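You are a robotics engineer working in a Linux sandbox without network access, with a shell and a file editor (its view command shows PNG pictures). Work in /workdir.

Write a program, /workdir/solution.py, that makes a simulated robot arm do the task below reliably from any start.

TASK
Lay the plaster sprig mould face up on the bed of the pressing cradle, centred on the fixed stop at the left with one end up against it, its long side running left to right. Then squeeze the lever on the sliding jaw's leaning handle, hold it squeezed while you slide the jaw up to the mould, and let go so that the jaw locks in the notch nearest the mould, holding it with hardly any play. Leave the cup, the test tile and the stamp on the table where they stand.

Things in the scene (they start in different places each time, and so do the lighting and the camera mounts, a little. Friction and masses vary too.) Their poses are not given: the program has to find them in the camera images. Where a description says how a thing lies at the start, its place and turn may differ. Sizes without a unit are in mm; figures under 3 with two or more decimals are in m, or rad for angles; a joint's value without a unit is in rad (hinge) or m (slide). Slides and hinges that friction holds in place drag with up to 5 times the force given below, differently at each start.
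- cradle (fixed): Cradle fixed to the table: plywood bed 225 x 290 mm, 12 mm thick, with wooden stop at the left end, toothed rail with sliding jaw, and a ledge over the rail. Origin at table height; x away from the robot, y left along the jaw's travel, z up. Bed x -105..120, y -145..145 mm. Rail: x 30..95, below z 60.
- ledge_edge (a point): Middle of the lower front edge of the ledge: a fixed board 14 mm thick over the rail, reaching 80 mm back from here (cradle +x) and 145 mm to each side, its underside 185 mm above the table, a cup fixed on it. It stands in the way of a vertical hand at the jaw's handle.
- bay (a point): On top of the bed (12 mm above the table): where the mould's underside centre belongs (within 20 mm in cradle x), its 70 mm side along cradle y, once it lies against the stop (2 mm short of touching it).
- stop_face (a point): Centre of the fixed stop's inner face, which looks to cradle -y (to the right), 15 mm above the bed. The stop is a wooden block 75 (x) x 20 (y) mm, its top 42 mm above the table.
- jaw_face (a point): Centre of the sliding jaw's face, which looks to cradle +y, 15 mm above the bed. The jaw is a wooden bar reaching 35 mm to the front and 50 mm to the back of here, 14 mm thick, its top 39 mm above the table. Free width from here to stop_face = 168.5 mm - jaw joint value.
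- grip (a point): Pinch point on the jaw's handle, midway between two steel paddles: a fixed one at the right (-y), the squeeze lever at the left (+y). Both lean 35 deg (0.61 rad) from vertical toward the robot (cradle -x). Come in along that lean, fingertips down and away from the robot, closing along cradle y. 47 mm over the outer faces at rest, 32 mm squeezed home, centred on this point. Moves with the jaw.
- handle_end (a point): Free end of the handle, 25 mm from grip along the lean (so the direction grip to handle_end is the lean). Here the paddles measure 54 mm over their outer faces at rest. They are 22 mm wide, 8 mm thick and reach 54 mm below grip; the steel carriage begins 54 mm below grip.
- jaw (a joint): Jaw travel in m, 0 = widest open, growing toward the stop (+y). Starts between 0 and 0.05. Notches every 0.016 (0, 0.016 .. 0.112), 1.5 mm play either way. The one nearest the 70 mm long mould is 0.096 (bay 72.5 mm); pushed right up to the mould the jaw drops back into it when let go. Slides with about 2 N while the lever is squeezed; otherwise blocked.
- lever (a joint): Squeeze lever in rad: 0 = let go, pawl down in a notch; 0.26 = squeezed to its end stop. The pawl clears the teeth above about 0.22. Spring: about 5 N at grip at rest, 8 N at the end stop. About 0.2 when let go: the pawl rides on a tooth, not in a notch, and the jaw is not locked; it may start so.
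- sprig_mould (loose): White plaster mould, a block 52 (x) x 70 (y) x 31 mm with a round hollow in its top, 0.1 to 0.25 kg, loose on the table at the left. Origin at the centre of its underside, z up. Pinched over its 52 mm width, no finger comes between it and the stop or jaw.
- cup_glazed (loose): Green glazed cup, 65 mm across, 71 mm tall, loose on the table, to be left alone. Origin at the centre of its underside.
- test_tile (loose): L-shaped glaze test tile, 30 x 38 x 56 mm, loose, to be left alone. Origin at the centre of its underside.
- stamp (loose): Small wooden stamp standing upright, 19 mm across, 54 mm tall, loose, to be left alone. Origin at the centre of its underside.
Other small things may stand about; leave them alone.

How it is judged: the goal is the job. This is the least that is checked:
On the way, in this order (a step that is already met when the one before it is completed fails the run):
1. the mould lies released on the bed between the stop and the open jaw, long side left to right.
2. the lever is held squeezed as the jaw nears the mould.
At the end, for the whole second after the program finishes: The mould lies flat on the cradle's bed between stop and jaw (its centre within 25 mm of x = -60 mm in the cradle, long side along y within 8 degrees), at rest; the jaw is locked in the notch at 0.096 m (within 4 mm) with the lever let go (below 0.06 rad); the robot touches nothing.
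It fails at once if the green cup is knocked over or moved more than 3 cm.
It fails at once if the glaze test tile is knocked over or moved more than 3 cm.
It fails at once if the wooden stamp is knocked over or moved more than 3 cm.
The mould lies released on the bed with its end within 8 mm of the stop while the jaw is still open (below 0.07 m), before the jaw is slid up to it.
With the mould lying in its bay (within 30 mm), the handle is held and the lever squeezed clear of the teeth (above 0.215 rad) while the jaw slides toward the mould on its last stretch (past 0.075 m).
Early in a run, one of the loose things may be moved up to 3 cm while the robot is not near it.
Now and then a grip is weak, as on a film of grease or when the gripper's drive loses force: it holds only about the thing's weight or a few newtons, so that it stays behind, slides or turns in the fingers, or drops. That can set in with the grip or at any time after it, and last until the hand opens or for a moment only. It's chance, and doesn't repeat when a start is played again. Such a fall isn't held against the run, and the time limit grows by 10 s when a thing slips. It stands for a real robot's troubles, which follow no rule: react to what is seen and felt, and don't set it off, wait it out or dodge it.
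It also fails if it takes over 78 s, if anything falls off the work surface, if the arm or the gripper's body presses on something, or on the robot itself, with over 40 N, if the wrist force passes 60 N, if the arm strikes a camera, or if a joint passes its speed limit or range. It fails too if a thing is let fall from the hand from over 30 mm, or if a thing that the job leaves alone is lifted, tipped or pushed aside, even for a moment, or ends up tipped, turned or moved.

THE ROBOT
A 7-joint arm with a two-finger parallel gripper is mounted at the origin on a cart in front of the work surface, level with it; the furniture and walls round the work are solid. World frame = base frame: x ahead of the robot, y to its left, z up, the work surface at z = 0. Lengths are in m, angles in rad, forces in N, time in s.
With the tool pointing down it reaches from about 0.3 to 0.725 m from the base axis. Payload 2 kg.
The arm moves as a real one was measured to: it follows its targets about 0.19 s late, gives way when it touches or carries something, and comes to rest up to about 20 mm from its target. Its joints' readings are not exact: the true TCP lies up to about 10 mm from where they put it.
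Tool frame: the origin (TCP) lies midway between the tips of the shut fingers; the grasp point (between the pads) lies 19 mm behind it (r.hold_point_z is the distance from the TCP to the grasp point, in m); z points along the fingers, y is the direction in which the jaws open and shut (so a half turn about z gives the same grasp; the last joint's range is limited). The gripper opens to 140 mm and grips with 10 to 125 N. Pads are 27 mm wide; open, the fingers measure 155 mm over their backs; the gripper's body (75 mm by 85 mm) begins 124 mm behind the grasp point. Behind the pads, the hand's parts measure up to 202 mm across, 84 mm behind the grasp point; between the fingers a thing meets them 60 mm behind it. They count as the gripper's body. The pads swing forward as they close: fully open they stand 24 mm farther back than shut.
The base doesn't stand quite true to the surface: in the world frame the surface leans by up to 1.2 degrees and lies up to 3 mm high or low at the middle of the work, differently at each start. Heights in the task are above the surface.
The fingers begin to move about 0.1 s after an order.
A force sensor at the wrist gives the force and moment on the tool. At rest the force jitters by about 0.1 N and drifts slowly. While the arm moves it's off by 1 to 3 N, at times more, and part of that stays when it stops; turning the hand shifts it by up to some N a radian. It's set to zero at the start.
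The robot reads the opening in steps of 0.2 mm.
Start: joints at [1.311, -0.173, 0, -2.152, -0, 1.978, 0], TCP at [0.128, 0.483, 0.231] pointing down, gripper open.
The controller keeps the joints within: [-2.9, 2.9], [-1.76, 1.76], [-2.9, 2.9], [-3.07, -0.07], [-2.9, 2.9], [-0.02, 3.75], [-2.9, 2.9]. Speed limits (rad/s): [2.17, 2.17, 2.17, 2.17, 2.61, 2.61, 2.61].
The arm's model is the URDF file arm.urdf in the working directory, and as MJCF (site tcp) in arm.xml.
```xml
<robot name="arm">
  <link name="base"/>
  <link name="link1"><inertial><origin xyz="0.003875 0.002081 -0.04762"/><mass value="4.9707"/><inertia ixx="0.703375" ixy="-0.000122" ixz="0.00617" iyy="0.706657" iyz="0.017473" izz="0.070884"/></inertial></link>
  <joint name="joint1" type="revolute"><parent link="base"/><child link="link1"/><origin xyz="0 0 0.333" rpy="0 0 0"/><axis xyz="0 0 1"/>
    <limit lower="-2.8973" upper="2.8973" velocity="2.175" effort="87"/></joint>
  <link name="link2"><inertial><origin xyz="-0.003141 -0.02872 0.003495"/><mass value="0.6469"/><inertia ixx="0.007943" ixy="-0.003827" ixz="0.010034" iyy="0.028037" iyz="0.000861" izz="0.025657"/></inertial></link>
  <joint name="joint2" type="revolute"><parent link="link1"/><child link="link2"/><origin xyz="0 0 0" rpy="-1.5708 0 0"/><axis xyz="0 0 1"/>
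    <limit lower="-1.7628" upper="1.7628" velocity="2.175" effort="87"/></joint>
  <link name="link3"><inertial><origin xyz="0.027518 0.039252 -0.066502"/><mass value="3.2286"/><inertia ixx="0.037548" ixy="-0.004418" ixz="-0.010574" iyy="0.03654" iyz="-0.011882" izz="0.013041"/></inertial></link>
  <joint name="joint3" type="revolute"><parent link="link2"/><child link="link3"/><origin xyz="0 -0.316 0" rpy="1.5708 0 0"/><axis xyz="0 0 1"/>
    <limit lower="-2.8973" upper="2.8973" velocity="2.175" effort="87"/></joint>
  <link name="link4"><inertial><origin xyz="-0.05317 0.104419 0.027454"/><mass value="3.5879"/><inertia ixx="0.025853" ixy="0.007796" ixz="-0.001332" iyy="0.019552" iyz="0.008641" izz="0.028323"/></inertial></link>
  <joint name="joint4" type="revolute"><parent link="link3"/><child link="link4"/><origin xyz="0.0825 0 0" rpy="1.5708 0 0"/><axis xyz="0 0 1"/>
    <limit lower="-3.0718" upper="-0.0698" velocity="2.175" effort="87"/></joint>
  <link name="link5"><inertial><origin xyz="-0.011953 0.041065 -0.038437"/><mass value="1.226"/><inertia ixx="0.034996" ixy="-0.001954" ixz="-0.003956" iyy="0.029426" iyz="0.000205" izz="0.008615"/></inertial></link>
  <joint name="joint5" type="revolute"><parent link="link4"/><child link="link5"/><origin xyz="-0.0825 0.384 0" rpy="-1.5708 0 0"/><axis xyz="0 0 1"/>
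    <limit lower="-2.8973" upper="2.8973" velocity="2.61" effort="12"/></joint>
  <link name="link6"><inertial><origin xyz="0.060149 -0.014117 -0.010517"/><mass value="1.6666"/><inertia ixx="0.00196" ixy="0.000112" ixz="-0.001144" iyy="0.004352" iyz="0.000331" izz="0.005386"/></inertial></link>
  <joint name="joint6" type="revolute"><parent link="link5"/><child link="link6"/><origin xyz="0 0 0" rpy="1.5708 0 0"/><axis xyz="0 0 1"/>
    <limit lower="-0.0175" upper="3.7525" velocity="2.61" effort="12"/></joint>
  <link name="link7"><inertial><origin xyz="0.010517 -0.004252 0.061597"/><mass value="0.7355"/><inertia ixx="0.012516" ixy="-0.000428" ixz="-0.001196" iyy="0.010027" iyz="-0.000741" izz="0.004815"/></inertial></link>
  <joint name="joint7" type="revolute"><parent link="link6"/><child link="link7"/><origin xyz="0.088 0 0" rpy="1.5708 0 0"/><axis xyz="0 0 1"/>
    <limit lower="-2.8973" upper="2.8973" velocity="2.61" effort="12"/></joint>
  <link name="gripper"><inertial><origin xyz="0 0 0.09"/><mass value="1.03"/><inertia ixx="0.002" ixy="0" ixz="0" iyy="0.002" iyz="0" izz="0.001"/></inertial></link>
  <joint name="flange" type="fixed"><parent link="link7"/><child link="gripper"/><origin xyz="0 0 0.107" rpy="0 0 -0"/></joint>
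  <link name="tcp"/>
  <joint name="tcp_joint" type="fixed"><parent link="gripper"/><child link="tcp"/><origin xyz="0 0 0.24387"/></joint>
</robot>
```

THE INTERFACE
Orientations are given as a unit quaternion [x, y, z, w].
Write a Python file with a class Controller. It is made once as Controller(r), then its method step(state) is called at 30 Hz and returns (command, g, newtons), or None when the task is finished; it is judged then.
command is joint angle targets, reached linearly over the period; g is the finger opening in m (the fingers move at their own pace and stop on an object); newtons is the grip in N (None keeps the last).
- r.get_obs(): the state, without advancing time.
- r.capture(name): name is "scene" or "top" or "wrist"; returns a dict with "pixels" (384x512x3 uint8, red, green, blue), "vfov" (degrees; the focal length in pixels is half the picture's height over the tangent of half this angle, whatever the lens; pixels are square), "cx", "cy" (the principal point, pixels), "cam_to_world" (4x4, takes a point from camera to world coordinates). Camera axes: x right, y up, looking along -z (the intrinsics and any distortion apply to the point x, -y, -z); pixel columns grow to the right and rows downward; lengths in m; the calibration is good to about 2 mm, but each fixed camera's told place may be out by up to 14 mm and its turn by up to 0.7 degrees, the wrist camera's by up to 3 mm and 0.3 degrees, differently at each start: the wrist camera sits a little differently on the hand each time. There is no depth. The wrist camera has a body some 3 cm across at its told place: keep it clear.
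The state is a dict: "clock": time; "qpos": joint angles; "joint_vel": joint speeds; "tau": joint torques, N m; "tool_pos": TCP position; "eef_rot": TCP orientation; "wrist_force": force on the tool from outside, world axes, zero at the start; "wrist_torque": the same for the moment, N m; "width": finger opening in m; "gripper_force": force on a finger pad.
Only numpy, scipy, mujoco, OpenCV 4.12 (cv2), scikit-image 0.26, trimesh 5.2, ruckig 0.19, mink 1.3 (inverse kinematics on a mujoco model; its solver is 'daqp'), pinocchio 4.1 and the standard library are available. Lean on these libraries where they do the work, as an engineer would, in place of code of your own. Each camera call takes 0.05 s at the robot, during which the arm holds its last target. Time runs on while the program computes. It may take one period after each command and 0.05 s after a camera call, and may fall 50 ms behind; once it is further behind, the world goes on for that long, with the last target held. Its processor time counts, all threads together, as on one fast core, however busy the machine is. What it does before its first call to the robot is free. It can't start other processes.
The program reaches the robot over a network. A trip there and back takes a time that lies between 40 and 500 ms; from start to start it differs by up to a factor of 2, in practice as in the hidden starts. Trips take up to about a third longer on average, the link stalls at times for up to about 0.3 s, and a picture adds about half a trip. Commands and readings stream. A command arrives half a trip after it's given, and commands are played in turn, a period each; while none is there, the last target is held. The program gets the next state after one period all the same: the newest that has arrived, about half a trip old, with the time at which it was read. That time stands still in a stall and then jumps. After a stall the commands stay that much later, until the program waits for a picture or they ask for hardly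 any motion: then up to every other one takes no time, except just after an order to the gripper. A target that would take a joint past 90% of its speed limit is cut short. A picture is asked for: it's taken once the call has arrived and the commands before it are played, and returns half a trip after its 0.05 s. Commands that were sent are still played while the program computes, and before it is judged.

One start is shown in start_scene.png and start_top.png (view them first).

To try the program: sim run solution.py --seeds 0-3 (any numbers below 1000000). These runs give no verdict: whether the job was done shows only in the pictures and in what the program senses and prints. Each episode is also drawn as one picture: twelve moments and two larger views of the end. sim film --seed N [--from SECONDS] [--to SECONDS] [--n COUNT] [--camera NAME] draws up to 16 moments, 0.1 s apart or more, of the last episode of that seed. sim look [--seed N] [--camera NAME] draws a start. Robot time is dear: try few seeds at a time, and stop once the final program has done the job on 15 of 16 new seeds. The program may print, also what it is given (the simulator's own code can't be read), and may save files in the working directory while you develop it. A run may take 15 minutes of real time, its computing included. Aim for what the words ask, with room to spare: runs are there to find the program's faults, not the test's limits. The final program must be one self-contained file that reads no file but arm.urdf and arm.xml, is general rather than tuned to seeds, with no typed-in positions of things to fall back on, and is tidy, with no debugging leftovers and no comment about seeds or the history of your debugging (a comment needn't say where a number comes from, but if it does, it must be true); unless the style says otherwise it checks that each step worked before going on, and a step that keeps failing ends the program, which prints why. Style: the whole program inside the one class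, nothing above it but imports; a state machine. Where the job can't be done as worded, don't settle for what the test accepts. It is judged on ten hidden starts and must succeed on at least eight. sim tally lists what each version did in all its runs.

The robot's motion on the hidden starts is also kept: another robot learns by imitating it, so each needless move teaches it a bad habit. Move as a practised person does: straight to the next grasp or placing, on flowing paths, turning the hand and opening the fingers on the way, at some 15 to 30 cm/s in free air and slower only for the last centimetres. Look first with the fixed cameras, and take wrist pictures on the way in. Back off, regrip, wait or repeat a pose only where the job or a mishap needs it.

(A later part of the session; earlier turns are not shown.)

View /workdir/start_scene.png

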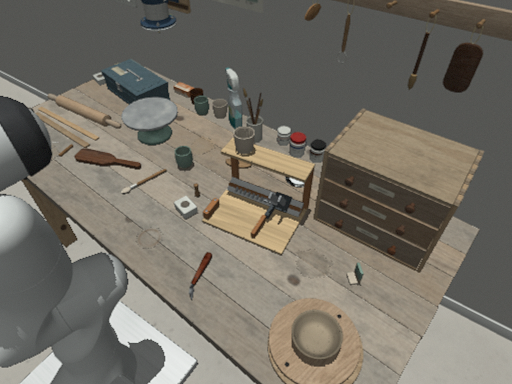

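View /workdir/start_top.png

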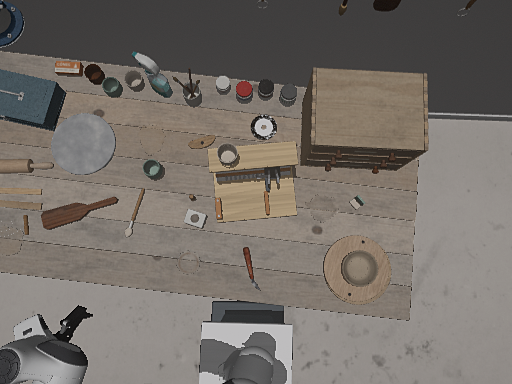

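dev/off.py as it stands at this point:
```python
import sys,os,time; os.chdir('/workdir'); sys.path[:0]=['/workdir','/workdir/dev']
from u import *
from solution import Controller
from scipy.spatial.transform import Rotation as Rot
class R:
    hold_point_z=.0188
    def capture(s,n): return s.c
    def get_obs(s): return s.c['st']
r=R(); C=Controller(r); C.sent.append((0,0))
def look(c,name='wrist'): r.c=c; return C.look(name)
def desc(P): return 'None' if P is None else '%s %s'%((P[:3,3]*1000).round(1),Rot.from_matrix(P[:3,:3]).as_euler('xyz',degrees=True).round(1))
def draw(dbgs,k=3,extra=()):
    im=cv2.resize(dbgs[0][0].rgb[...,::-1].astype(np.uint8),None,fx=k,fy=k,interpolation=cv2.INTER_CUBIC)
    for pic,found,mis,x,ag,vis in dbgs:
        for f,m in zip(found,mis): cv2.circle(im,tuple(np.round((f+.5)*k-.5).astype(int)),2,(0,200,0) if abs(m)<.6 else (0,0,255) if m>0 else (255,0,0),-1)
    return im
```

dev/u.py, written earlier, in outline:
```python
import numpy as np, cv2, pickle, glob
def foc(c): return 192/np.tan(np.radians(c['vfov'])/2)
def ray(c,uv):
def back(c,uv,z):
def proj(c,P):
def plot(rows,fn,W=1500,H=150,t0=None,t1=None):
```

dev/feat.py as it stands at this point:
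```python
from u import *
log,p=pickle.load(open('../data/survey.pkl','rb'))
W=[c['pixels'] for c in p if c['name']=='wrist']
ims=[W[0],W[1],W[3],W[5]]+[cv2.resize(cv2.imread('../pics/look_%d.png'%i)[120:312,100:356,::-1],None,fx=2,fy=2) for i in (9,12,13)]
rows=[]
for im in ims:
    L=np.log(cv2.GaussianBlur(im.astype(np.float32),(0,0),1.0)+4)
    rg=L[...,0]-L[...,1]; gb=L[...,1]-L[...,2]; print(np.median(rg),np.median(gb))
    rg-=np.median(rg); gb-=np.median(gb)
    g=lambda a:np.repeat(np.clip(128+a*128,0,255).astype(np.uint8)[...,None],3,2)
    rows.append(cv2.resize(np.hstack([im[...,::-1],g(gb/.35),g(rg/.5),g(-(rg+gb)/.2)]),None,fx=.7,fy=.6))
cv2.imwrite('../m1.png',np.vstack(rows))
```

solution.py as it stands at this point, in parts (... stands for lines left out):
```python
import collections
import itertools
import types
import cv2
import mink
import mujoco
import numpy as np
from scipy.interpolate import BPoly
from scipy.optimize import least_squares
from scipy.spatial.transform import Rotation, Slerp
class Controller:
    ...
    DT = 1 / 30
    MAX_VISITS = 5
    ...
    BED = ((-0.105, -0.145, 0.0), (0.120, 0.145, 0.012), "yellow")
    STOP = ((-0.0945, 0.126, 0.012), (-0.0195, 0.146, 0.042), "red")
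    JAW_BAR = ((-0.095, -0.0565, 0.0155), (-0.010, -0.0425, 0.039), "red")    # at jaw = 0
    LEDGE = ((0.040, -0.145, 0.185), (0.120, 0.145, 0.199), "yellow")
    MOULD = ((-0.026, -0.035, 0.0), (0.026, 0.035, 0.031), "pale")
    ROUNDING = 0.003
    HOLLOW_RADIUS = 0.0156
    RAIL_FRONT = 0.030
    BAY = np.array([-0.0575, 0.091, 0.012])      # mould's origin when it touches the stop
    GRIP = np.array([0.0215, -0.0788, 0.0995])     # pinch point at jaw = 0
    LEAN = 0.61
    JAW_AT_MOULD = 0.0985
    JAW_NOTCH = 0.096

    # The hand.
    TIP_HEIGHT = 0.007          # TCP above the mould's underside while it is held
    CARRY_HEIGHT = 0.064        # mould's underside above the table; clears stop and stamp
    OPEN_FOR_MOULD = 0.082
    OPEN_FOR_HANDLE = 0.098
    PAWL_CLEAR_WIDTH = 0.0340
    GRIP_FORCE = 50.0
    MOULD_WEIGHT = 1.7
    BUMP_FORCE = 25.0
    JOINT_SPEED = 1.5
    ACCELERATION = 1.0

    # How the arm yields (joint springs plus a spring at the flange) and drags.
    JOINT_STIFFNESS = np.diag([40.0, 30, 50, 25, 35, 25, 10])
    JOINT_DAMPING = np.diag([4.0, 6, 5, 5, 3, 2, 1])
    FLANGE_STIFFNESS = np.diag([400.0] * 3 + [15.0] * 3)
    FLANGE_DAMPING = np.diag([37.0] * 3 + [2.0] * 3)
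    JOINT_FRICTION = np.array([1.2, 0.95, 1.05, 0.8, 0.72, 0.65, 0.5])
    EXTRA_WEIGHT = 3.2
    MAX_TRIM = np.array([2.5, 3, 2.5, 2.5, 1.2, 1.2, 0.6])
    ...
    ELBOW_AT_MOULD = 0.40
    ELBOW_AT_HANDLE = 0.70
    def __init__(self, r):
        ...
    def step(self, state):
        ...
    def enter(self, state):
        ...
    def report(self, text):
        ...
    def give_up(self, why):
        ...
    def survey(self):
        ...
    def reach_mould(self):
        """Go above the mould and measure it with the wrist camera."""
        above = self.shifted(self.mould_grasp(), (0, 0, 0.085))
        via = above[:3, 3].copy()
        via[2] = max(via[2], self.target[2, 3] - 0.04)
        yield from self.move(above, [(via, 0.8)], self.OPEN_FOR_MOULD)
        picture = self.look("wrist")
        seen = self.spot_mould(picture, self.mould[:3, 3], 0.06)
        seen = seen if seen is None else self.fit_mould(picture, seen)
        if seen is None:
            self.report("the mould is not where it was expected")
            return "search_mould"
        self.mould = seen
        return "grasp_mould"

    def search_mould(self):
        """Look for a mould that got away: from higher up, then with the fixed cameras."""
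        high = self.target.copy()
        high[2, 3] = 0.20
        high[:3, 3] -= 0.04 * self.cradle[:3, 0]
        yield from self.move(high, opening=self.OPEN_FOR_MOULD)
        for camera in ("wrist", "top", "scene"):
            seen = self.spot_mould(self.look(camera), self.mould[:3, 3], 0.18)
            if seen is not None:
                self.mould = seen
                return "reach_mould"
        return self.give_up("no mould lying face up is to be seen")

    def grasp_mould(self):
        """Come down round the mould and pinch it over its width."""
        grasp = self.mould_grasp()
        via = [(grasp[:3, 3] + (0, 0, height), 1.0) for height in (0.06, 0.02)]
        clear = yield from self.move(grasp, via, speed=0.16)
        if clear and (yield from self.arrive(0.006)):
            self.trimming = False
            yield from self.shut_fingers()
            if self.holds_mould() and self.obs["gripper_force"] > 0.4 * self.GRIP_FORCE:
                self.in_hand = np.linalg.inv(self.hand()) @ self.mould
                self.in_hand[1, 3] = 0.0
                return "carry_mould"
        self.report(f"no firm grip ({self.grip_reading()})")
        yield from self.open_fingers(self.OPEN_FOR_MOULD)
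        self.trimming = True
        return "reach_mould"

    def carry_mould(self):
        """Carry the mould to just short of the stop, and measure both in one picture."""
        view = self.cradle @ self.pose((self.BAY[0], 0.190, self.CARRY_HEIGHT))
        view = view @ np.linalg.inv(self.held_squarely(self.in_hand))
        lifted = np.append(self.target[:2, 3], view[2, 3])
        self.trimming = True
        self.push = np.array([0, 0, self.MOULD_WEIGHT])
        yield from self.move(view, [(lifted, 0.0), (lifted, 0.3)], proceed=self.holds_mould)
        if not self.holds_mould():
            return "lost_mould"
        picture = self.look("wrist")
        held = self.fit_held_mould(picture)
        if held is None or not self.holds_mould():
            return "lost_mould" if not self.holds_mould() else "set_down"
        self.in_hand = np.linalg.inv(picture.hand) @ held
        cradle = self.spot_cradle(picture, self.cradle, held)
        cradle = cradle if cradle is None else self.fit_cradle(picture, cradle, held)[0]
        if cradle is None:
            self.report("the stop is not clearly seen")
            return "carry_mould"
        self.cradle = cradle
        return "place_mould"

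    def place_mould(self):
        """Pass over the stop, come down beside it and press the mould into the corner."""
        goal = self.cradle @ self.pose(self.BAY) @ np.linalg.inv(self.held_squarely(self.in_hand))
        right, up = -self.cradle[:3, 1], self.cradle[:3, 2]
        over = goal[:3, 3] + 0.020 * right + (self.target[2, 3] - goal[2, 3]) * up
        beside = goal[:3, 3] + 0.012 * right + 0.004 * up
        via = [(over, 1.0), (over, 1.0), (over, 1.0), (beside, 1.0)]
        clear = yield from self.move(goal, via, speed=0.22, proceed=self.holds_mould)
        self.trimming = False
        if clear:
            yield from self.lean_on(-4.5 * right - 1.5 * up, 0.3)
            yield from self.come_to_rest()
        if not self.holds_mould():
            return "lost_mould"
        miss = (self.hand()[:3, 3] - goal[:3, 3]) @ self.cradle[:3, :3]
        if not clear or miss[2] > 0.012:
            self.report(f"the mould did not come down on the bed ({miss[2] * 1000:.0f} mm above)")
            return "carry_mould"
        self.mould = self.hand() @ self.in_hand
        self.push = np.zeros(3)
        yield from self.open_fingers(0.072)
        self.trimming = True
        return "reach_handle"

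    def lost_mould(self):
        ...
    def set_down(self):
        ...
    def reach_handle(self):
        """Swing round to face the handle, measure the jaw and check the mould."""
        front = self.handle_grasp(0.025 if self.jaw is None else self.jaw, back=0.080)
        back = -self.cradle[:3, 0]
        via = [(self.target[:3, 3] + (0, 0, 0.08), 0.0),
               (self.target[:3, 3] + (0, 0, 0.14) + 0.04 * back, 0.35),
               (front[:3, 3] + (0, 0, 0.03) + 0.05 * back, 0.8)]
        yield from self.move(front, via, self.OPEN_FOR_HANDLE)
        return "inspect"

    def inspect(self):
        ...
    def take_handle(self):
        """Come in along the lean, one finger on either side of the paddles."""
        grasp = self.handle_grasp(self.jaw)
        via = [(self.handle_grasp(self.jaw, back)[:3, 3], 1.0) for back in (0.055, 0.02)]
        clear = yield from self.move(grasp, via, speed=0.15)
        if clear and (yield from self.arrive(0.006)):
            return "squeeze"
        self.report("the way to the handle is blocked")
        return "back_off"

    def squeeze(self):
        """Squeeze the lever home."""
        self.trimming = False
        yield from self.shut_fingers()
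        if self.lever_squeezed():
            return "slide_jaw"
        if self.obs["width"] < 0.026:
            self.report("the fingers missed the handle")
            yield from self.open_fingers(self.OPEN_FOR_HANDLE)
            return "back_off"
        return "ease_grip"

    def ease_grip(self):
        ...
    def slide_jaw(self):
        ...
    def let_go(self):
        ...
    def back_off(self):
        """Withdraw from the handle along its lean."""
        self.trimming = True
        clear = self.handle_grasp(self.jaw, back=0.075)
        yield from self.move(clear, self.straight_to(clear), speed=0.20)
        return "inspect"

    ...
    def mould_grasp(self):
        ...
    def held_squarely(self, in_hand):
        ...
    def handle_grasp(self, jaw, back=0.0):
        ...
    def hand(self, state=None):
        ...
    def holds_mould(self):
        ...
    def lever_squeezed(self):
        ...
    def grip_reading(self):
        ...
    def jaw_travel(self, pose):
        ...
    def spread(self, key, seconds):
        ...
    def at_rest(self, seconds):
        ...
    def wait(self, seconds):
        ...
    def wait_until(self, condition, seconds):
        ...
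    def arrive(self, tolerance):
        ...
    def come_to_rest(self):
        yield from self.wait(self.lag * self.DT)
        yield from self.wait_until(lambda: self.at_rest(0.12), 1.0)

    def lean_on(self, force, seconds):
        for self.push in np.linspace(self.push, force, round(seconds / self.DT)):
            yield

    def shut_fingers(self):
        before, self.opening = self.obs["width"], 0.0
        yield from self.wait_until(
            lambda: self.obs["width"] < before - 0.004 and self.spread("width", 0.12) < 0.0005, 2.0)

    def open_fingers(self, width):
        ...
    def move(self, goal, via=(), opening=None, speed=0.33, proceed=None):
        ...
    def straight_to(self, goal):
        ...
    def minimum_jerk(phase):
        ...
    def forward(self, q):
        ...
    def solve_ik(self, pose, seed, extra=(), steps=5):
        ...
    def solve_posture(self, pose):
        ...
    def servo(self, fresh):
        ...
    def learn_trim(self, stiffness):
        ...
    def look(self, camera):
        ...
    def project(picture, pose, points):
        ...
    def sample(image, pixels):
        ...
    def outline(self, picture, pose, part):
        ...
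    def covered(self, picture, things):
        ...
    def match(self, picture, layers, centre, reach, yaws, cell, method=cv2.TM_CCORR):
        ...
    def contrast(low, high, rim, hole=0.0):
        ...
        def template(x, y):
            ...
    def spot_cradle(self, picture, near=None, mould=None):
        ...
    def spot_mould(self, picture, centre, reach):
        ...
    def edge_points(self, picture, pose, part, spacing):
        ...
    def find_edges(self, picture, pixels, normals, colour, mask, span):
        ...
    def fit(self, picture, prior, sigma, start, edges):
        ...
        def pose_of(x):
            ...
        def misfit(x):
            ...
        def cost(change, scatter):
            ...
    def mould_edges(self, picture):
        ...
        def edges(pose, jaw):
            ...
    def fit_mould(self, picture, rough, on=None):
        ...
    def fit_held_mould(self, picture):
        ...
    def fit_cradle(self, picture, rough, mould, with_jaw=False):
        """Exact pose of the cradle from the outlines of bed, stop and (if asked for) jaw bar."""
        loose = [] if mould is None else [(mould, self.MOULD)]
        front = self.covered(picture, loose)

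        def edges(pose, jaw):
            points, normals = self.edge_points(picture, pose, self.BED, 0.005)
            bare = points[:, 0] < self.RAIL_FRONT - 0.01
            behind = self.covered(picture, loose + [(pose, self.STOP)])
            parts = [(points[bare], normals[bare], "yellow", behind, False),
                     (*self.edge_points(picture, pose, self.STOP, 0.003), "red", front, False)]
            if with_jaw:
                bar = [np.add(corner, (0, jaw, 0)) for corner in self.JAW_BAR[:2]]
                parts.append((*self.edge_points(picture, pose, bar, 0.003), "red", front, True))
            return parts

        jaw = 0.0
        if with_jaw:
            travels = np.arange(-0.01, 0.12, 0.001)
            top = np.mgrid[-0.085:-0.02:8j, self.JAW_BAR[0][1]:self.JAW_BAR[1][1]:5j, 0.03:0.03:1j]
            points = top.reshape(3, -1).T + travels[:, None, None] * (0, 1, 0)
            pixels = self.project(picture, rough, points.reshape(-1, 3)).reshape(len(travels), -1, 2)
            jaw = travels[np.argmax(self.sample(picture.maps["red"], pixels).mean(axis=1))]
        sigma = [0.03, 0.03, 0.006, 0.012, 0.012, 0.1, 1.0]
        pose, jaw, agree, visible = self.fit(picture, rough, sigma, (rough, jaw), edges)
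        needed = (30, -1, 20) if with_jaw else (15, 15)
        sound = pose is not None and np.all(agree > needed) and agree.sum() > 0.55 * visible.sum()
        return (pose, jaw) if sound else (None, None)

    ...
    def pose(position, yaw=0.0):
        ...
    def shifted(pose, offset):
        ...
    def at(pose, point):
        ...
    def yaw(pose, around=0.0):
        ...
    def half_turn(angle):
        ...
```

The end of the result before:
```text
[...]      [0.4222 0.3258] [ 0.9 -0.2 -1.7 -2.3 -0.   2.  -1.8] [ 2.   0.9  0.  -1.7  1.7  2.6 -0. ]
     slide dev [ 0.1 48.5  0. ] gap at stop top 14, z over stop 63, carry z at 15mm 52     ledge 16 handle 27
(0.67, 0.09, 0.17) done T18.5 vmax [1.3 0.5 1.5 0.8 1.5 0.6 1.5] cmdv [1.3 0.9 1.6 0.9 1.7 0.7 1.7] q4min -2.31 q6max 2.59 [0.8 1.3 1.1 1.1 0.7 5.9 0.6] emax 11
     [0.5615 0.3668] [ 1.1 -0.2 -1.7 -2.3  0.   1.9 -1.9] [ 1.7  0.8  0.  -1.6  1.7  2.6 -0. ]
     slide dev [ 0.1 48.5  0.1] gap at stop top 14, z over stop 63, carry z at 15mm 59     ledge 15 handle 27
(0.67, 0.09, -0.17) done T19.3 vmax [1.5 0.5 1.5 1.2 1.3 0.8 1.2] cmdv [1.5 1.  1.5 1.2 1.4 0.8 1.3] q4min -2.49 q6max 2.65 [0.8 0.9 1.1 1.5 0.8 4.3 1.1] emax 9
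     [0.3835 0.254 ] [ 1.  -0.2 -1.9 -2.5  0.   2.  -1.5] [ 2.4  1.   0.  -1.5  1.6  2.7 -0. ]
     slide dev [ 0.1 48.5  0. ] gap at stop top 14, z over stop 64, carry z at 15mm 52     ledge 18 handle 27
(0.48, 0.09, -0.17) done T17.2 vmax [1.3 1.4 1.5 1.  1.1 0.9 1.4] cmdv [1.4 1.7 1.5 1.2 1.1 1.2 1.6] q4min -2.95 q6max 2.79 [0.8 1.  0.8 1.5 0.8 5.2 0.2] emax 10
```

```bash
cd /workdir; sim run dev/logged.py --seeds 1
```

```text
seed 1: ran (16.42 s)
  peaks (forces smoothed over 0.04 s; joint_speed as a share of its limit): {'wrist_N': 12.12, 'joint_speed': 0.7}
  printed:
    log 1799219049_870
       0.21 -> reach_mould  err [-0.  0.  0.] w 140.1 gf 0.0 F [-0.2  0.  -0.1]
       3.80 -> grasp_mould  err [ 0.6 -0.4  0.3] w 81.9 gf 0.0 F [-1.1  0.1 -0.4]
       5.51 -> carry_mould  err [2.5 1.4 0.5] w 50.1 gf 52.0 F [-2.2  0.   4. ]
       7.56 -> place_mould  err [-0.4  0.2  1.2] w 50.1 gf 51.4 F [ 0.6  0.8 -1.6]
       10.72 -> reach_handle  err [ 1.5 -2.4  2.5] w 58.0 gf 0.0 F [0.7 0.3 0.6]
       12.43 -> inspect  err [-4.2  1.1  3.2] w 98.0 gf 0.0 F [-3.8 -0.2 -1.3]
     12.8 s  inspect: the jaw is not clearly seen
       12.94 -> inspect  err [ 1.2 -0.1  1. ] w 98.0 gf 0.0 F [-3.7  0.  -1.3]
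     13.3 s  inspect: the jaw is not clearly seen
       13.42 -> inspect  err [1.2 0.2 0.8] w 98.0 gf 0.0 F [-3.7  0.  -1.2]
     13.7 s  inspect: the jaw is not clearly seen
       13.93 -> inspect  err [1.1 0.1 0.8] w 98.0 gf 0.0 F [-3.7  0.2 -1.4]
     14.3 s  inspect: the jaw is not clearly seen
       14.46 -> inspect  err [1.1 0.  0.7] w 98.0 gf 0.0 F [-3.8  0.1 -1.5]
     14.8 s  inspect: the jaw is not clearly seen
       14.95 -> inspect  err [ 1.1 -0.   0.7] w 98.0 gf 0.0 F [-3.6  0.1 -1.3]
     14.9 s  inspect: giving up, the step 'inspect' keeps failing
seed 1 drawn, picture: /workdir/pics/film_4_1.png
1 run
```

```bash
cd /workdir/dev; cat > rp.py <<'E'
from off import *
def replay(f,n=4,k=1.5):
    L,P,cr=pickle.load(open(f,'rb')); out=[]
    for c in P:
        if c['name']!='wrist': continue
        C.cradle,C.mould,C.in_hand=c['cradle'],c['mould'],c['in_hand']; t=time.process_time(); pic=look(c); D=[]; C.debug=None; C.score=0
        def add(tag,x):
            print('  ',c['state'],tag,desc(x),'score %.2f'%C.score,*(C.debug[4:] if C.debug else ()),'rms %.2f'%np.median(np.abs(C.debug[2])) if C.debug else '')
            if C.debug: D.append(C.debug)
            C.debug=None
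        if c['state'] in('reach_mould','search_mould'):
            a=C.spot_mould(pic,C.mould[:3,3],.06); add('prior',C.mould); add('mould',C.fit_mould(pic,a) if a is not None else None)
        elif c['state']=='carry_mould':
            h=C.fit_held_mould(pic); add('held-exp',h if h is None else np.linalg.inv(pic.hand@C.in_hand)@h); a=C.spot_cradle(pic,C.cradle,h); add('prior',C.cradle); add('cradle',C.fit_cradle(pic,a,h)[0] if a is not None else None)
        else:
            m=C.spot_mould(pic,C.at(C.cradle,C.BAY),.04); a,j=C.fit_cradle(pic,C.cradle,m,True); add('cradle j=%s'%j,a)
            a=C.cradle if a is None else a
            m=C.fit_mould(pic,m,a) if m is not None else None; add('mould',m if m is None else np.linalg.inv(a)@m)
        print('      %.2fs'%(time.process_time()-t))
        out.append(draw(D,k) if D else cv2.resize(c['pixels'][...,::-1],None,fx=k,fy=k))
        if len(out)==n: break
    return out
if __name__=='__main__':
    fs=[glob.glob('data/run_*%s*'%a)[0] for a in sys.argv[1:]]
    if len(fs)==1:
        o=replay(fs[0],6,1.6); o+=[o[0]*0]*(len(o)%2); cv2.imwrite('m1.png',np.vstack([np.hstack(o[i:i+2]) for i in range(0,len(o),2)]))
    else:
        rows=[]
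        for f in fs: print(f); o=replay(f,4,1); rows.append(np.hstack(o+[o[0]*0]*(4-len(o))))
        cv2.imwrite('m1.png',np.vstack(rows))
E
cat > pl.py <<'E'
from u import *
import sys
L,P,cr=pickle.load(open(glob.glob('/workdir/data/run_*%s*'%sys.argv[1])[0],'rb'))
t=np.array([l['clock'] for l in L]); A=lambda f:np.array([f(l) for l in L]); I=np.linalg.inv(cr); loc=lambda p:(I@np.r_[p,1])[:3]
p=A(lambda l:loc(l['tool_pos'])); g=A(lambda l:loc(l['target'][:3,3])); F=A(lambda l:l['wrist_force']@cr[:3,:3]); pu=A(lambda l:l['push']@cr[:3,:3])
ok=np.r_[True,np.diff(t)>0]; sp=np.linalg.norm(np.gradient(p[ok],t[ok],axis=0),axis=1)
kw=dict(t0=float(sys.argv[2]),t1=float(sys.argv[3])) if len(sys.argv)>2 else {}
plot([(n,[(t,p[:,k]),(t,g[:,k])]) for k,n in enumerate('xyz')]+[('F',[(t,F[:,k]) for k in range(3)]+[(t,pu[:,1])]),('w',[(t,A(lambda l:l['width'])),(t,A(lambda l:l['g']))]),('gf',[(t,A(lambda l:l['gripper_force']))]),('speed',[(t[ok],sp)]),('lag',[(t,A(lambda l:l['lag']))])],'/workdir/m2.png',H=130,**kw)
E
python rp.py 9049_870; python pl.py 9049_870
```

View /workdir/m1.png

View /workdir/m2.png

View /workdir/pics/film_4_1.png

```text
   reach_mould prior [506.9 262.6   0. ] [  0.   0. 129.] score 1.09 
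   reach_mould mould [527.9 237.9  -1.5] [  0.3   0.  131.4] score 1.09 [65 21] [np.int64(68), np.int64(24)] rms 0.31
      0.12s
   carry_mould held-exp [-1.4  0.5  2. ] [1.8 0.1 0.1] score 0.83 [56 24] [np.int64(63), np.int64(24)] rms 0.37
   carry_mould prior [562.   9.   0.] [0. 0. 8.] score 1.00 
   carry_mould cradle [583.3 -14.2  -0.7] [-0.  -0.   8.3] score 1.00 [21 44] [np.int64(22), np.int64(52)] rms 0.20
      0.19s
   inspect cradle j=None None score 1.08 [27  2 64] [np.int64(27), np.int64(2), np.int64(66)] rms 0.26
   inspect mould [-57.3  87.2  11.8] [-0.   0.  -0.5] score 1.08 [71 24] [np.int64(71), np.int64(24)] rms 0.31
      0.15s
   inspect cradle j=None None score 1.09 [27  2 64] [np.int64(27), np.int64(2), np.int64(66)] rms 0.25
   inspect mould [-57.4  87.2  11.8] [-0.   0.  -0.7] score 1.09 [70 24] [np.int64(70), np.int64(24)] rms 0.33
      0.14s
   inspect cradle j=None None score 1.09 [27  2 65] [np.int64(27), np.int64(2), np.int64(66)] rms 0.22
   inspect mould [-57.4  87.2  11.8] [-0.   0.  -0.7] score 1.09 [70 24] [np.int64(70), np.int64(24)] rms 0.36
      0.15s
   inspect cradle j=None None score 1.09 [27  2 65] [np.int64(27), np.int64(2), np.int64(66)] rms 0.25
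   inspect mould [-57.4  87.2  11.8] [-0.   0.  -0.7] score 1.09 [70 24] [np.int64(70), np.int64(24)] rms 0.34
      0.14s
```

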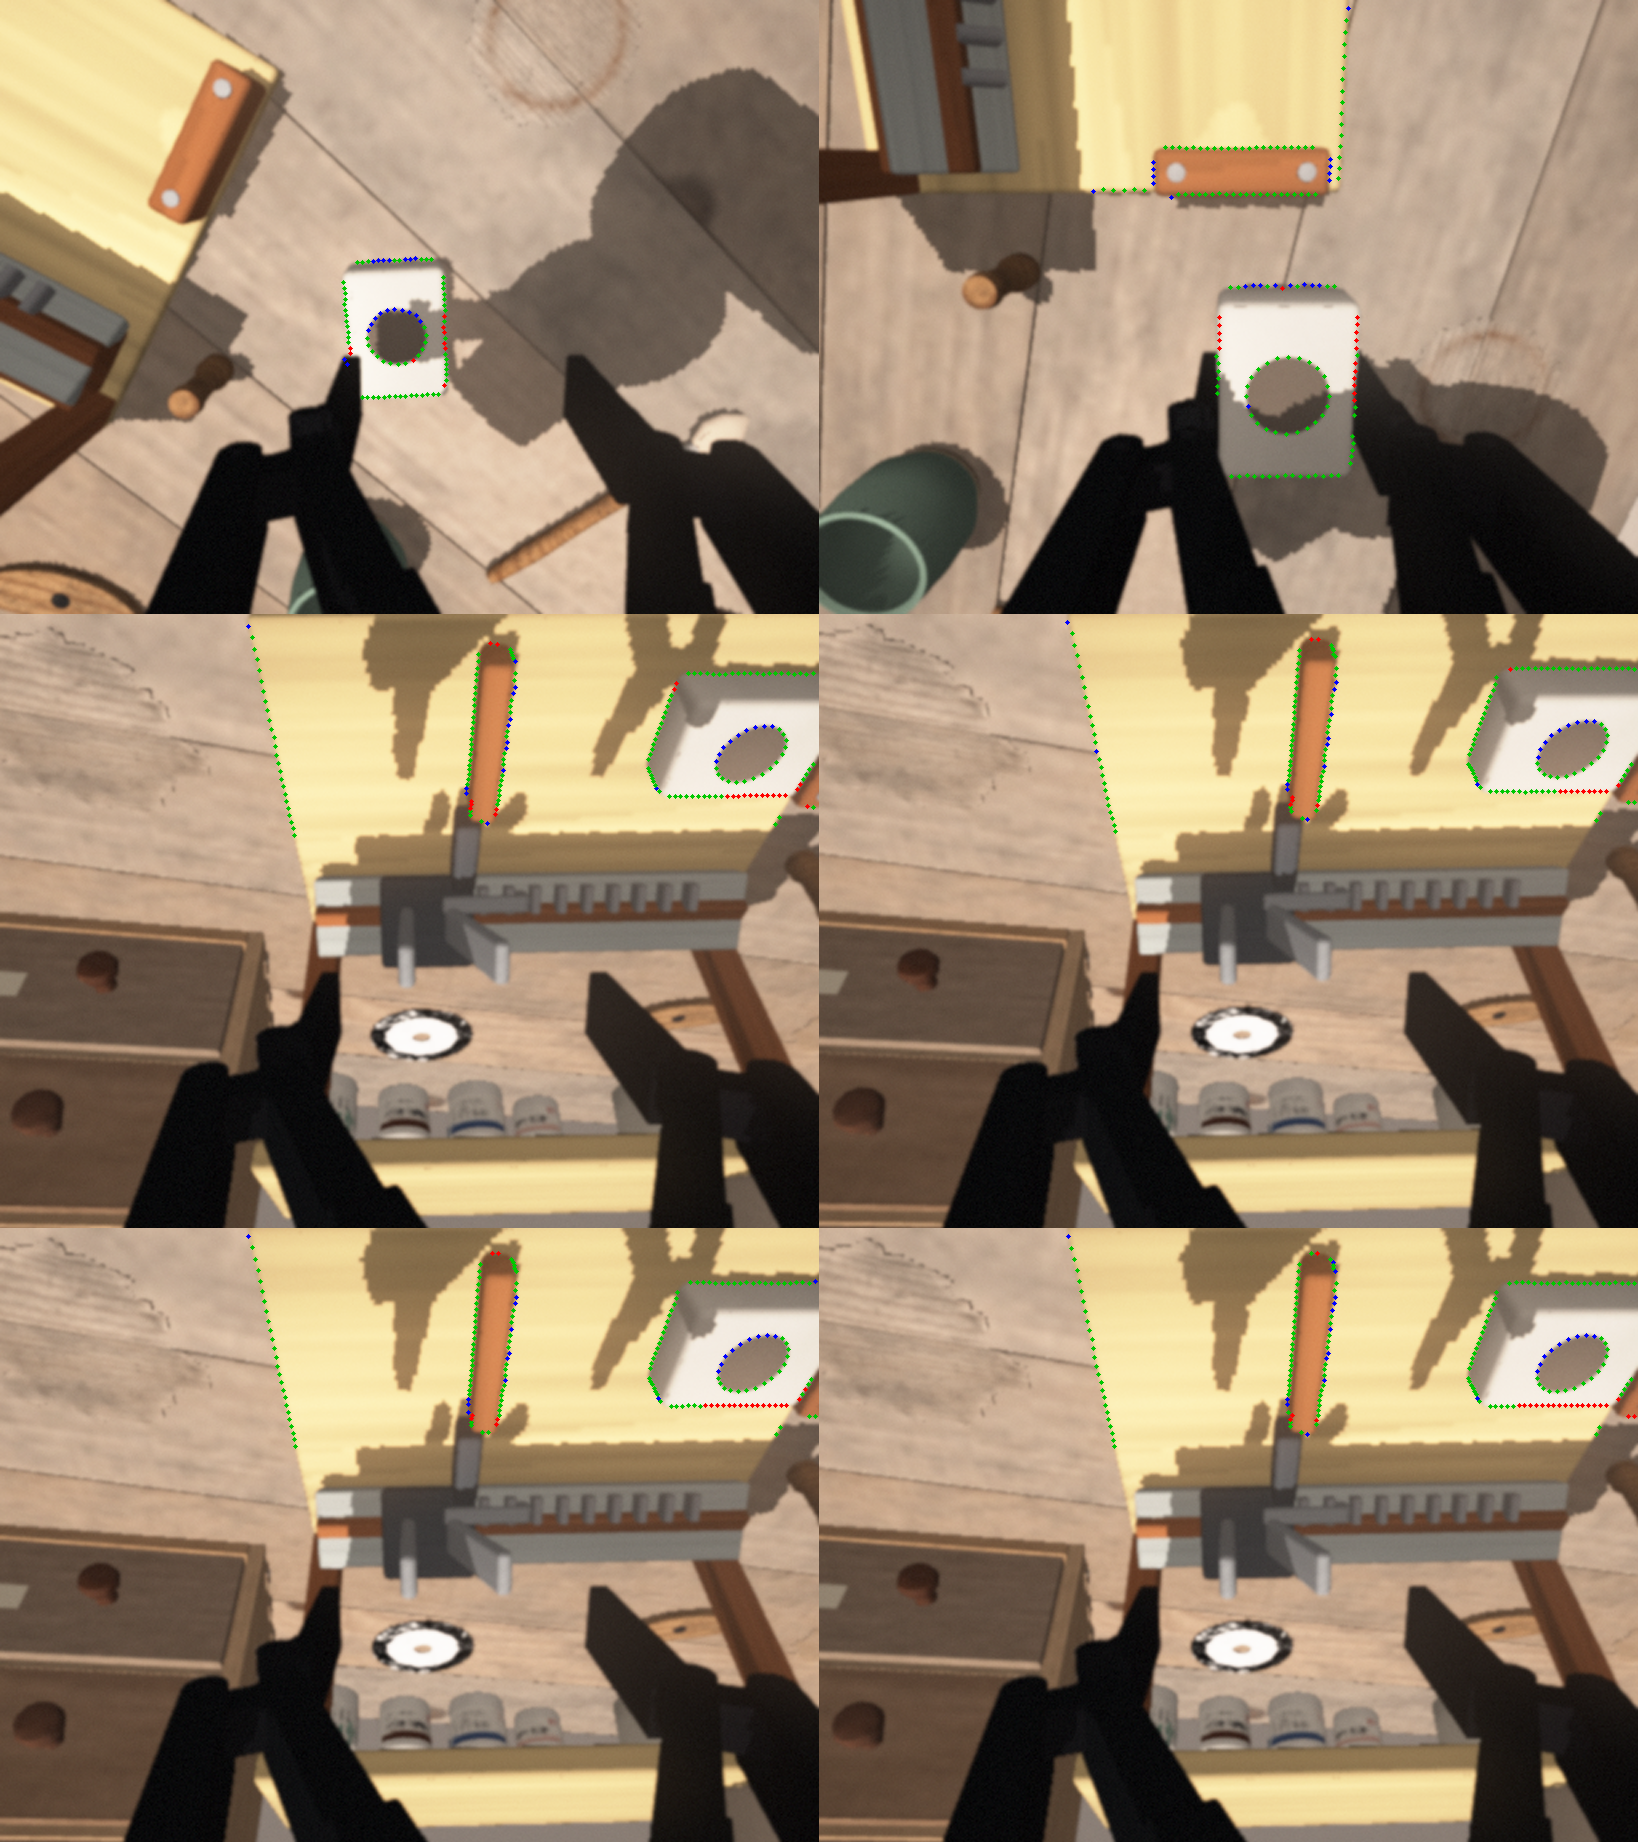

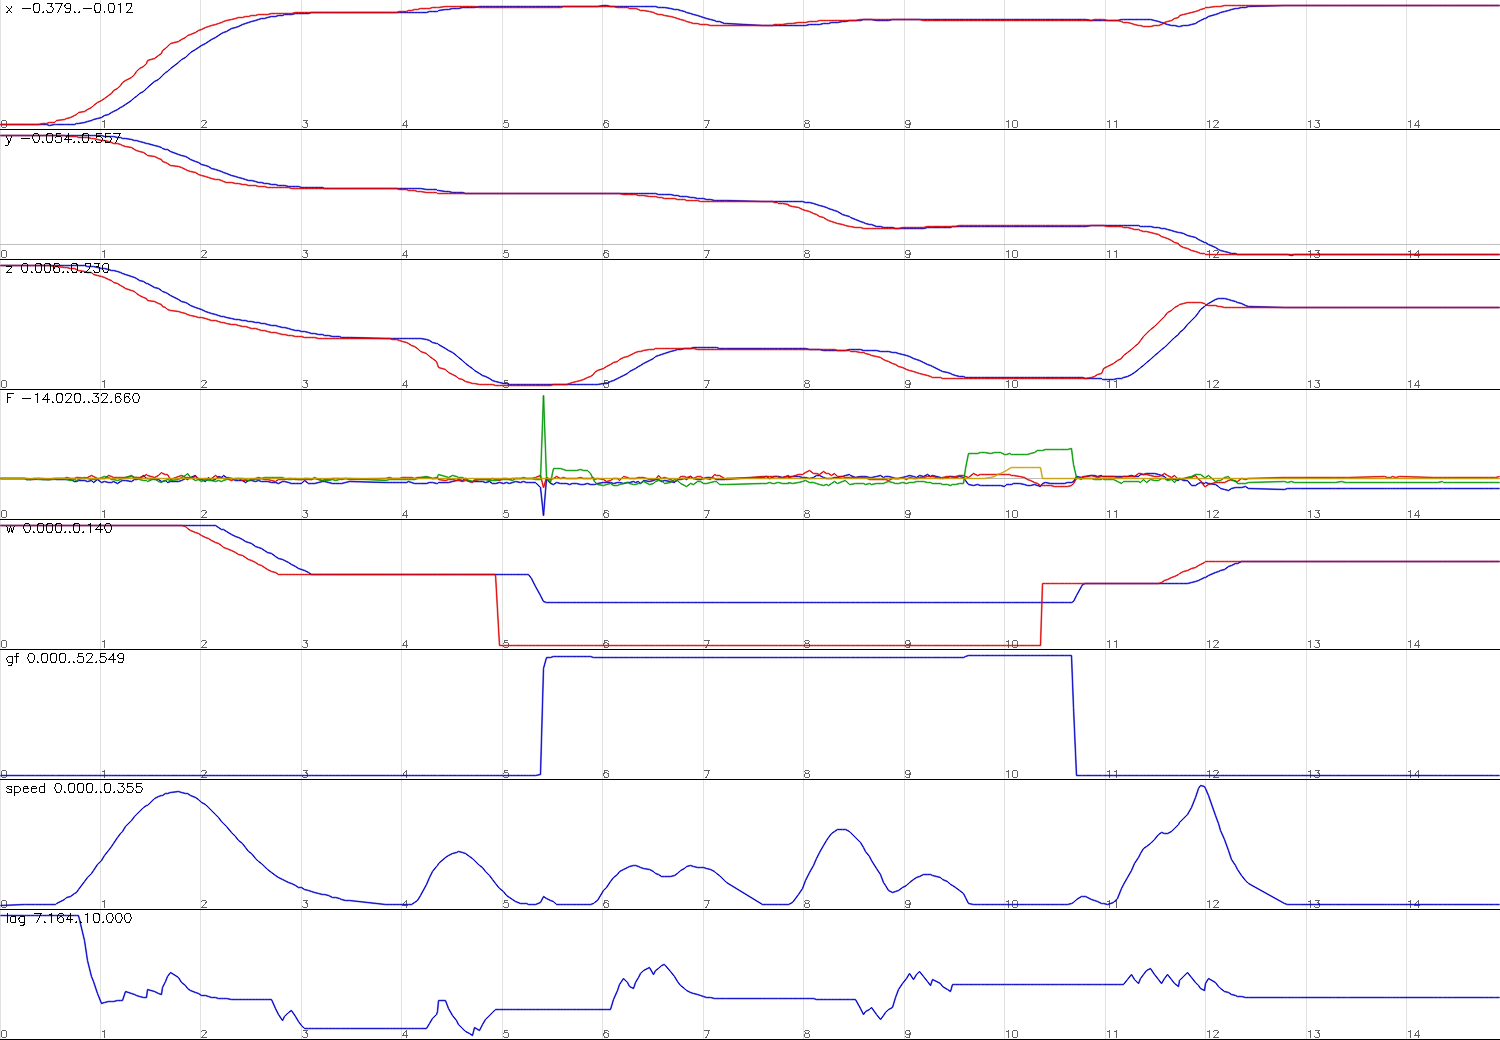

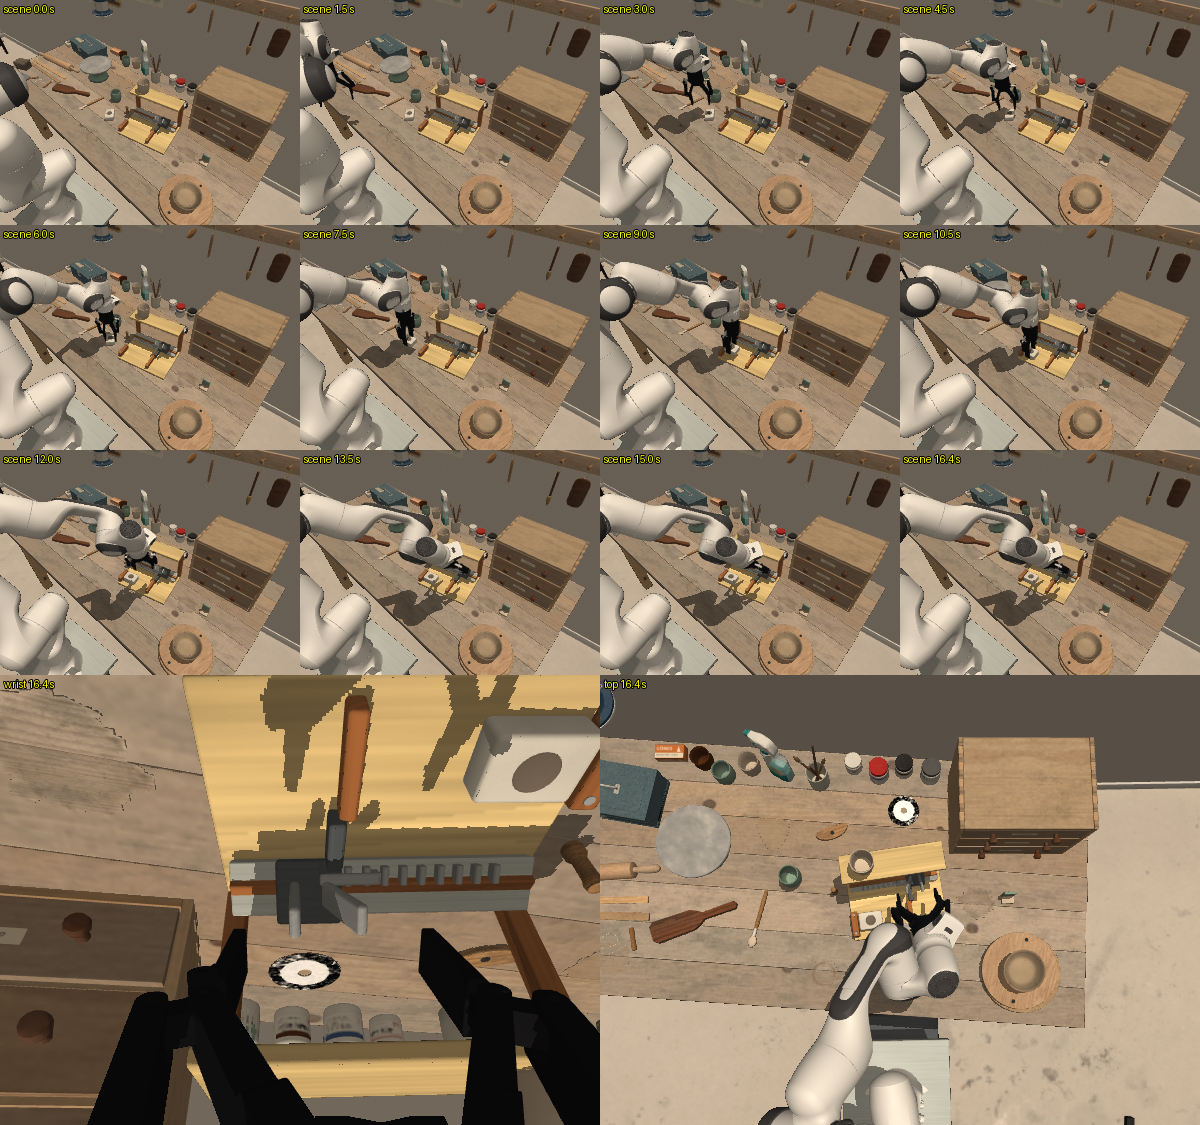

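```bash
cd /workdir; python - <<'E'
s=open('solution.py').read()
def rep(a,b):
    global s
    assert a in s,a
    s=s.replace(a,b)
rep('''        via = above[:3, 3].copy()
        via[2] = max(via[2], self.target[2, 3] - 0.04)
        yield from self.move(above, [(via, 0.8)],''','''        via = (self.target[:3, 3] + above[:3, 3]) / 2 + (0, 0, 0.03)
        yield from self.move(above, [(via, 0.5)],''')
rep('''        self.mould = seen
        return "grasp_mould"''','''        if self.visits["reach_mould"] == 1:
            # Most of the difference is the fixed camera's error, which the cradle shares.
            error = np.append(seen[:2, 3] - self.mould[:2, 3], 0.0)
            self.cradle = self.shifted(self.cradle, error * 0.03 / max(np.linalg.norm(error), 0.035))
        self.mould = seen
        return "grasp_mould"''')
rep("(self.BAY[0], 0.190, self.CARRY_HEIGHT)","(self.BAY[0], 0.195, self.CARRY_HEIGHT)")
a=s.index("        over = goal[:3, 3] + 0.020"); b=s.index("        if not self.holds_mould():\n            return \"lost_mould\"\n        miss")
s=s[:a]+'''        high = (self.target[:3, 3] - goal[:3, 3]) @ up
        via = [(goal[:3, 3] + gap * right + height * up, 1.0)
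               for gap, height in ((0.03, high), (0.02, high), (0.015, 0.02), (-0.006, 0.012))]
        beyond = self.shifted(goal, -0.006 * right - 0.001 * up)    # the soft arm gives way
        self.trimming = False
        clear = yield from self.move(beyond, via, speed=0.20, proceed=self.holds_mould)
        if clear:
            yield from self.lean_on(-2.5 * right, 0.2)
            yield from self.come_to_rest()
'''+s[b:]
rep("front = self.handle_grasp(0.025 if self.jaw is None else self.jaw, back=0.080)","front = self.handle_grasp(0.05, back=0.12)")
rep('''(self.target[:3, 3] + (0, 0, 0.14) + 0.04 * back, 0.35),
               (front[:3, 3] + (0, 0, 0.03) + 0.05 * back, 0.8)]''','''(self.target[:3, 3] + (0, 0, 0.15) + 0.04 * back, 0.45)]''')
rep("for back in (0.055, 0.02)]\n        clear = yield from self.move(grasp, via, speed=0.15)","for back in (0.075, 0.025)]\n        clear = yield from self.move(grasp, via, speed=0.20)")
rep("back=0.075)\n        yield from self.move(clear","back=0.09)\n        yield from self.move(clear")
rep('''        before, self.opening = self.obs["width"], 0.0
        yield from self.wait_until(
            lambda: self.obs["width"] < before - 0.004 and self.spread("width", 0.12) < 0.0005, 2.0)''','''        before = self.obs["width"]
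        for self.opening in np.arange(self.opening, onto - 0.008, -self.FINGER_SPEED * self.DT):
            yield
        self.opening = 0.0
        yield from self.wait_until(
            lambda: self.obs["width"] < before - 0.004 and self.spread("width", 0.12) < 0.0005, 1.5)''')
rep("def shut_fingers(self):","def shut_fingers(self, onto):")
rep("            yield from self.shut_fingers()","            yield from self.shut_fingers(0.052)")
rep("        yield from self.shut_fingers()","        yield from self.shut_fingers(0.032)")
rep("    GRIP_FORCE = 50.0\n","    FINGER_SPEED = 0.12\n    GRIP_FORCE = 50.0\n")
rep("    RAIL_FRONT = 0.030\n","    RAIL_FRONT = 0.042\n")
rep('''            if with_jaw:
                bar =''','''            foot = np.linspace((self.RAIL_FRONT, -0.125, self.BAY[2]), (self.RAIL_FRONT, 0.125, self.BAY[2]), 50)
            across = self.project(picture, pose, foot + (0.002, 0, 0)) - self.project(picture, pose, foot)
            along = np.gradient(self.project(picture, pose, foot), axis=0)
            inward = along[:, ::-1] * (1, -1) / np.linalg.norm(along, axis=1, keepdims=True)
            parts.append((foot, inward * np.sign(inward[0] @ across[0]), "yellow", front, False))
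            if with_jaw:
                bar =''')
rep("needed = (30, -1, 20) if with_jaw else (15, 15)","needed = (10, -1, 10, 20) if with_jaw else (10, 15, -1)")
rep("self.RAIL_FRONT - 0.01","self.RAIL_FRONT - 0.02")
open('solution.py','w').write(s)
E
cat > dev/t2.py <<'E'
from off import *
log,p=pickle.load(open('data/survey.pkl','rb'))
W=[c for c in p if c['name']=='wrist']; cr=C.pose((.546,-.033,.001),-.138)
for i in (3,4,5,6,7):
  for x in (.040,.041,.042,.043,.044):
    C.RAIL_FRONT=x; pic=look(W[i]); b,j=C.fit_cradle(pic,cr,None,i>3); print(i,x,desc(b),j,C.debug[4],'%.3f'%np.mean(np.minimum(np.abs(C.debug[2]),1.5)))
from scipy.interpolate import BPoly
c=BPoly(np.array([(-104,52),(30,52),(20,52),(15,20),(-6,12),(-6,-1)],float)[:,None],[0,1]); print(c(np.linspace(0,1,21)).round(1).T)
E
cd dev; python t2.py; python l2.py | grep -E "ledge|fail" | cut -c1-200
```

```text
3 0.04 [548.  -35.3  18.7] [ 0.4 -0.1 -7.8] 0.0 [24 42 21] 0.436
3 0.041 [547.7 -35.4  16.8] [ 0.4 -0.1 -7.8] 0.0 [25 43 21] 0.489
3 0.042 [547.4 -35.6  15. ] [ 0.4 -0.1 -7.9] 0.0 [25 43 21] 0.535
3 0.043 [547.1 -35.8  13.5] [ 0.4 -0.1 -7.9] 0.0 [26 43 21] 0.597
3 0.044 [546.9 -35.9  11.7] [ 0.4 -0.2 -7.8] 0.0 [26 45 21] 0.654
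4 0.04 None None [66 57  0 60] 0.618
4 0.041 None None [67 59  0 60] 0.602
4 0.042 None None [65 58  0 60] 0.615
4 0.043 None None [62 58  0 60] 0.639
4 0.044 None None [64 56  0 60] 0.654
5 0.04 None None [85 66  5 56] 0.546
5 0.041 [545.6 -30.2   5.1] [ 0.1 -1.6 -7.6] 0.03528147674204929 [76 66 30 54] 0.615
5 0.042 None None [82 66 10 56] 0.677
5 0.043 None None [86 66  0 58] 0.636
5 0.044 None None [86 66  0 58] 0.636
6 0.04 None None [84 50  0 63] 0.459
6 0.041 [545.2 -28.9   5.5] [-0.3 -1.6 -7.7] 0.03491935365797556 [86 50 23 63] 0.613
6 0.042 None None [86 49  0 64] 0.590
6 0.043 None None [86 50  0 66] 0.583
6 0.044 None None [86 50  0 65] 0.586
7 0.04 None None [73 49  0 65] 0.612
7 0.041 None None [74 49  0 65] 0.605
7 0.042 None None [74 49  0 65] 0.607
7 0.043 None None [76 49  0 65] 0.617
7 0.044 None None [71 49  0 64] 0.637
[[-104.   -73.9  -50.   -31.3  -17.    -6.3    1.3    6.4    9.5   11.    11.2   10.5    9.     7.     4.7    2.3   -0.2   -2.4   -4.2   -5.5   -6. ]
 [  52.    52.    51.7   51.1   50.1   48.5   46.5   44.    41.    37.7   34.1   30.3   26.5   22.6   18.8   15.2   11.7    8.4    5.2    2.2   -1. ]]
     slide dev [ 0.5 98.5  0.6] gap at stop top 11, z over stop 58, carry z at 15mm 59     ledge 23 handle 36
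     slide dev [ 0.6 98.5  0.2] gap at stop top 12, z over stop 60, carry z at 15mm 56     ledge 24 handle 32
     slide dev [ 0.6 98.5  0.2] gap at stop top 12, z over stop 60, carry z at 15mm 64     ledge 24 handle 32
     slide dev [ 0.2 48.5  0.1] gap at stop top 10, z over stop 63, carry z at 15mm 58     ledge 19 handle 32
     slide dev [ 0.5 98.5  0.6] gap at stop top 11, z over stop 59, carry z at 15mm 62     ledge 25 handle 40
     slide dev [ 0.1 48.5  0. ] gap at stop top 10, z over stop 60, carry z at 15mm 57     ledge 22 handle 33
     slide dev [ 0.5 98.5  0.2] gap at stop top 9, z over stop 60, carry z at 15mm 61     ledge 23 handle 34
     slide dev [ 0.2 48.5  0.1] gap at stop top 10, z over stop 62, carry z at 15mm 57     ledge 19 handle 30
     slide dev [ 0.1 48.5  0.1] gap at stop top 11, z over stop 59, carry z at 15mm 55     ledge 25 handle 40
     slide dev [ 0.4 98.5  0.2] gap at stop top 10, z over stop 59, carry z at 15mm 53     ledge 23 handle 36
     slide dev [ 0.4 98.5  0.3] gap at stop top 10, z over stop 59, carry z at 15mm 63     ledge 24 handle 37
     slide dev [ 0.1 48.5  0.1] gap at stop top 11, z over stop 60, carry z at 15mm 59     ledge 20 handle 33
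     slide dev [ 0.5 98.5  0.3] gap at stop top 11, z over stop 58, carry z at 15mm 57     ledge 18 handle 45
     slide dev [ 0.1 48.5  0. ] gap at stop top 11, z over stop 59, carry z at 15mm 53     ledge 19 handle 45
     slide dev [ 0.1 48.5  0.1] gap at stop top 11, z over stop 59, carry z at 15mm 59     ledge 18 handle 46
     slide dev [ 0.1 48.5  0. ] gap at stop top 10, z over stop 60, carry z at 15mm 52     ledge 21 handle 36
```

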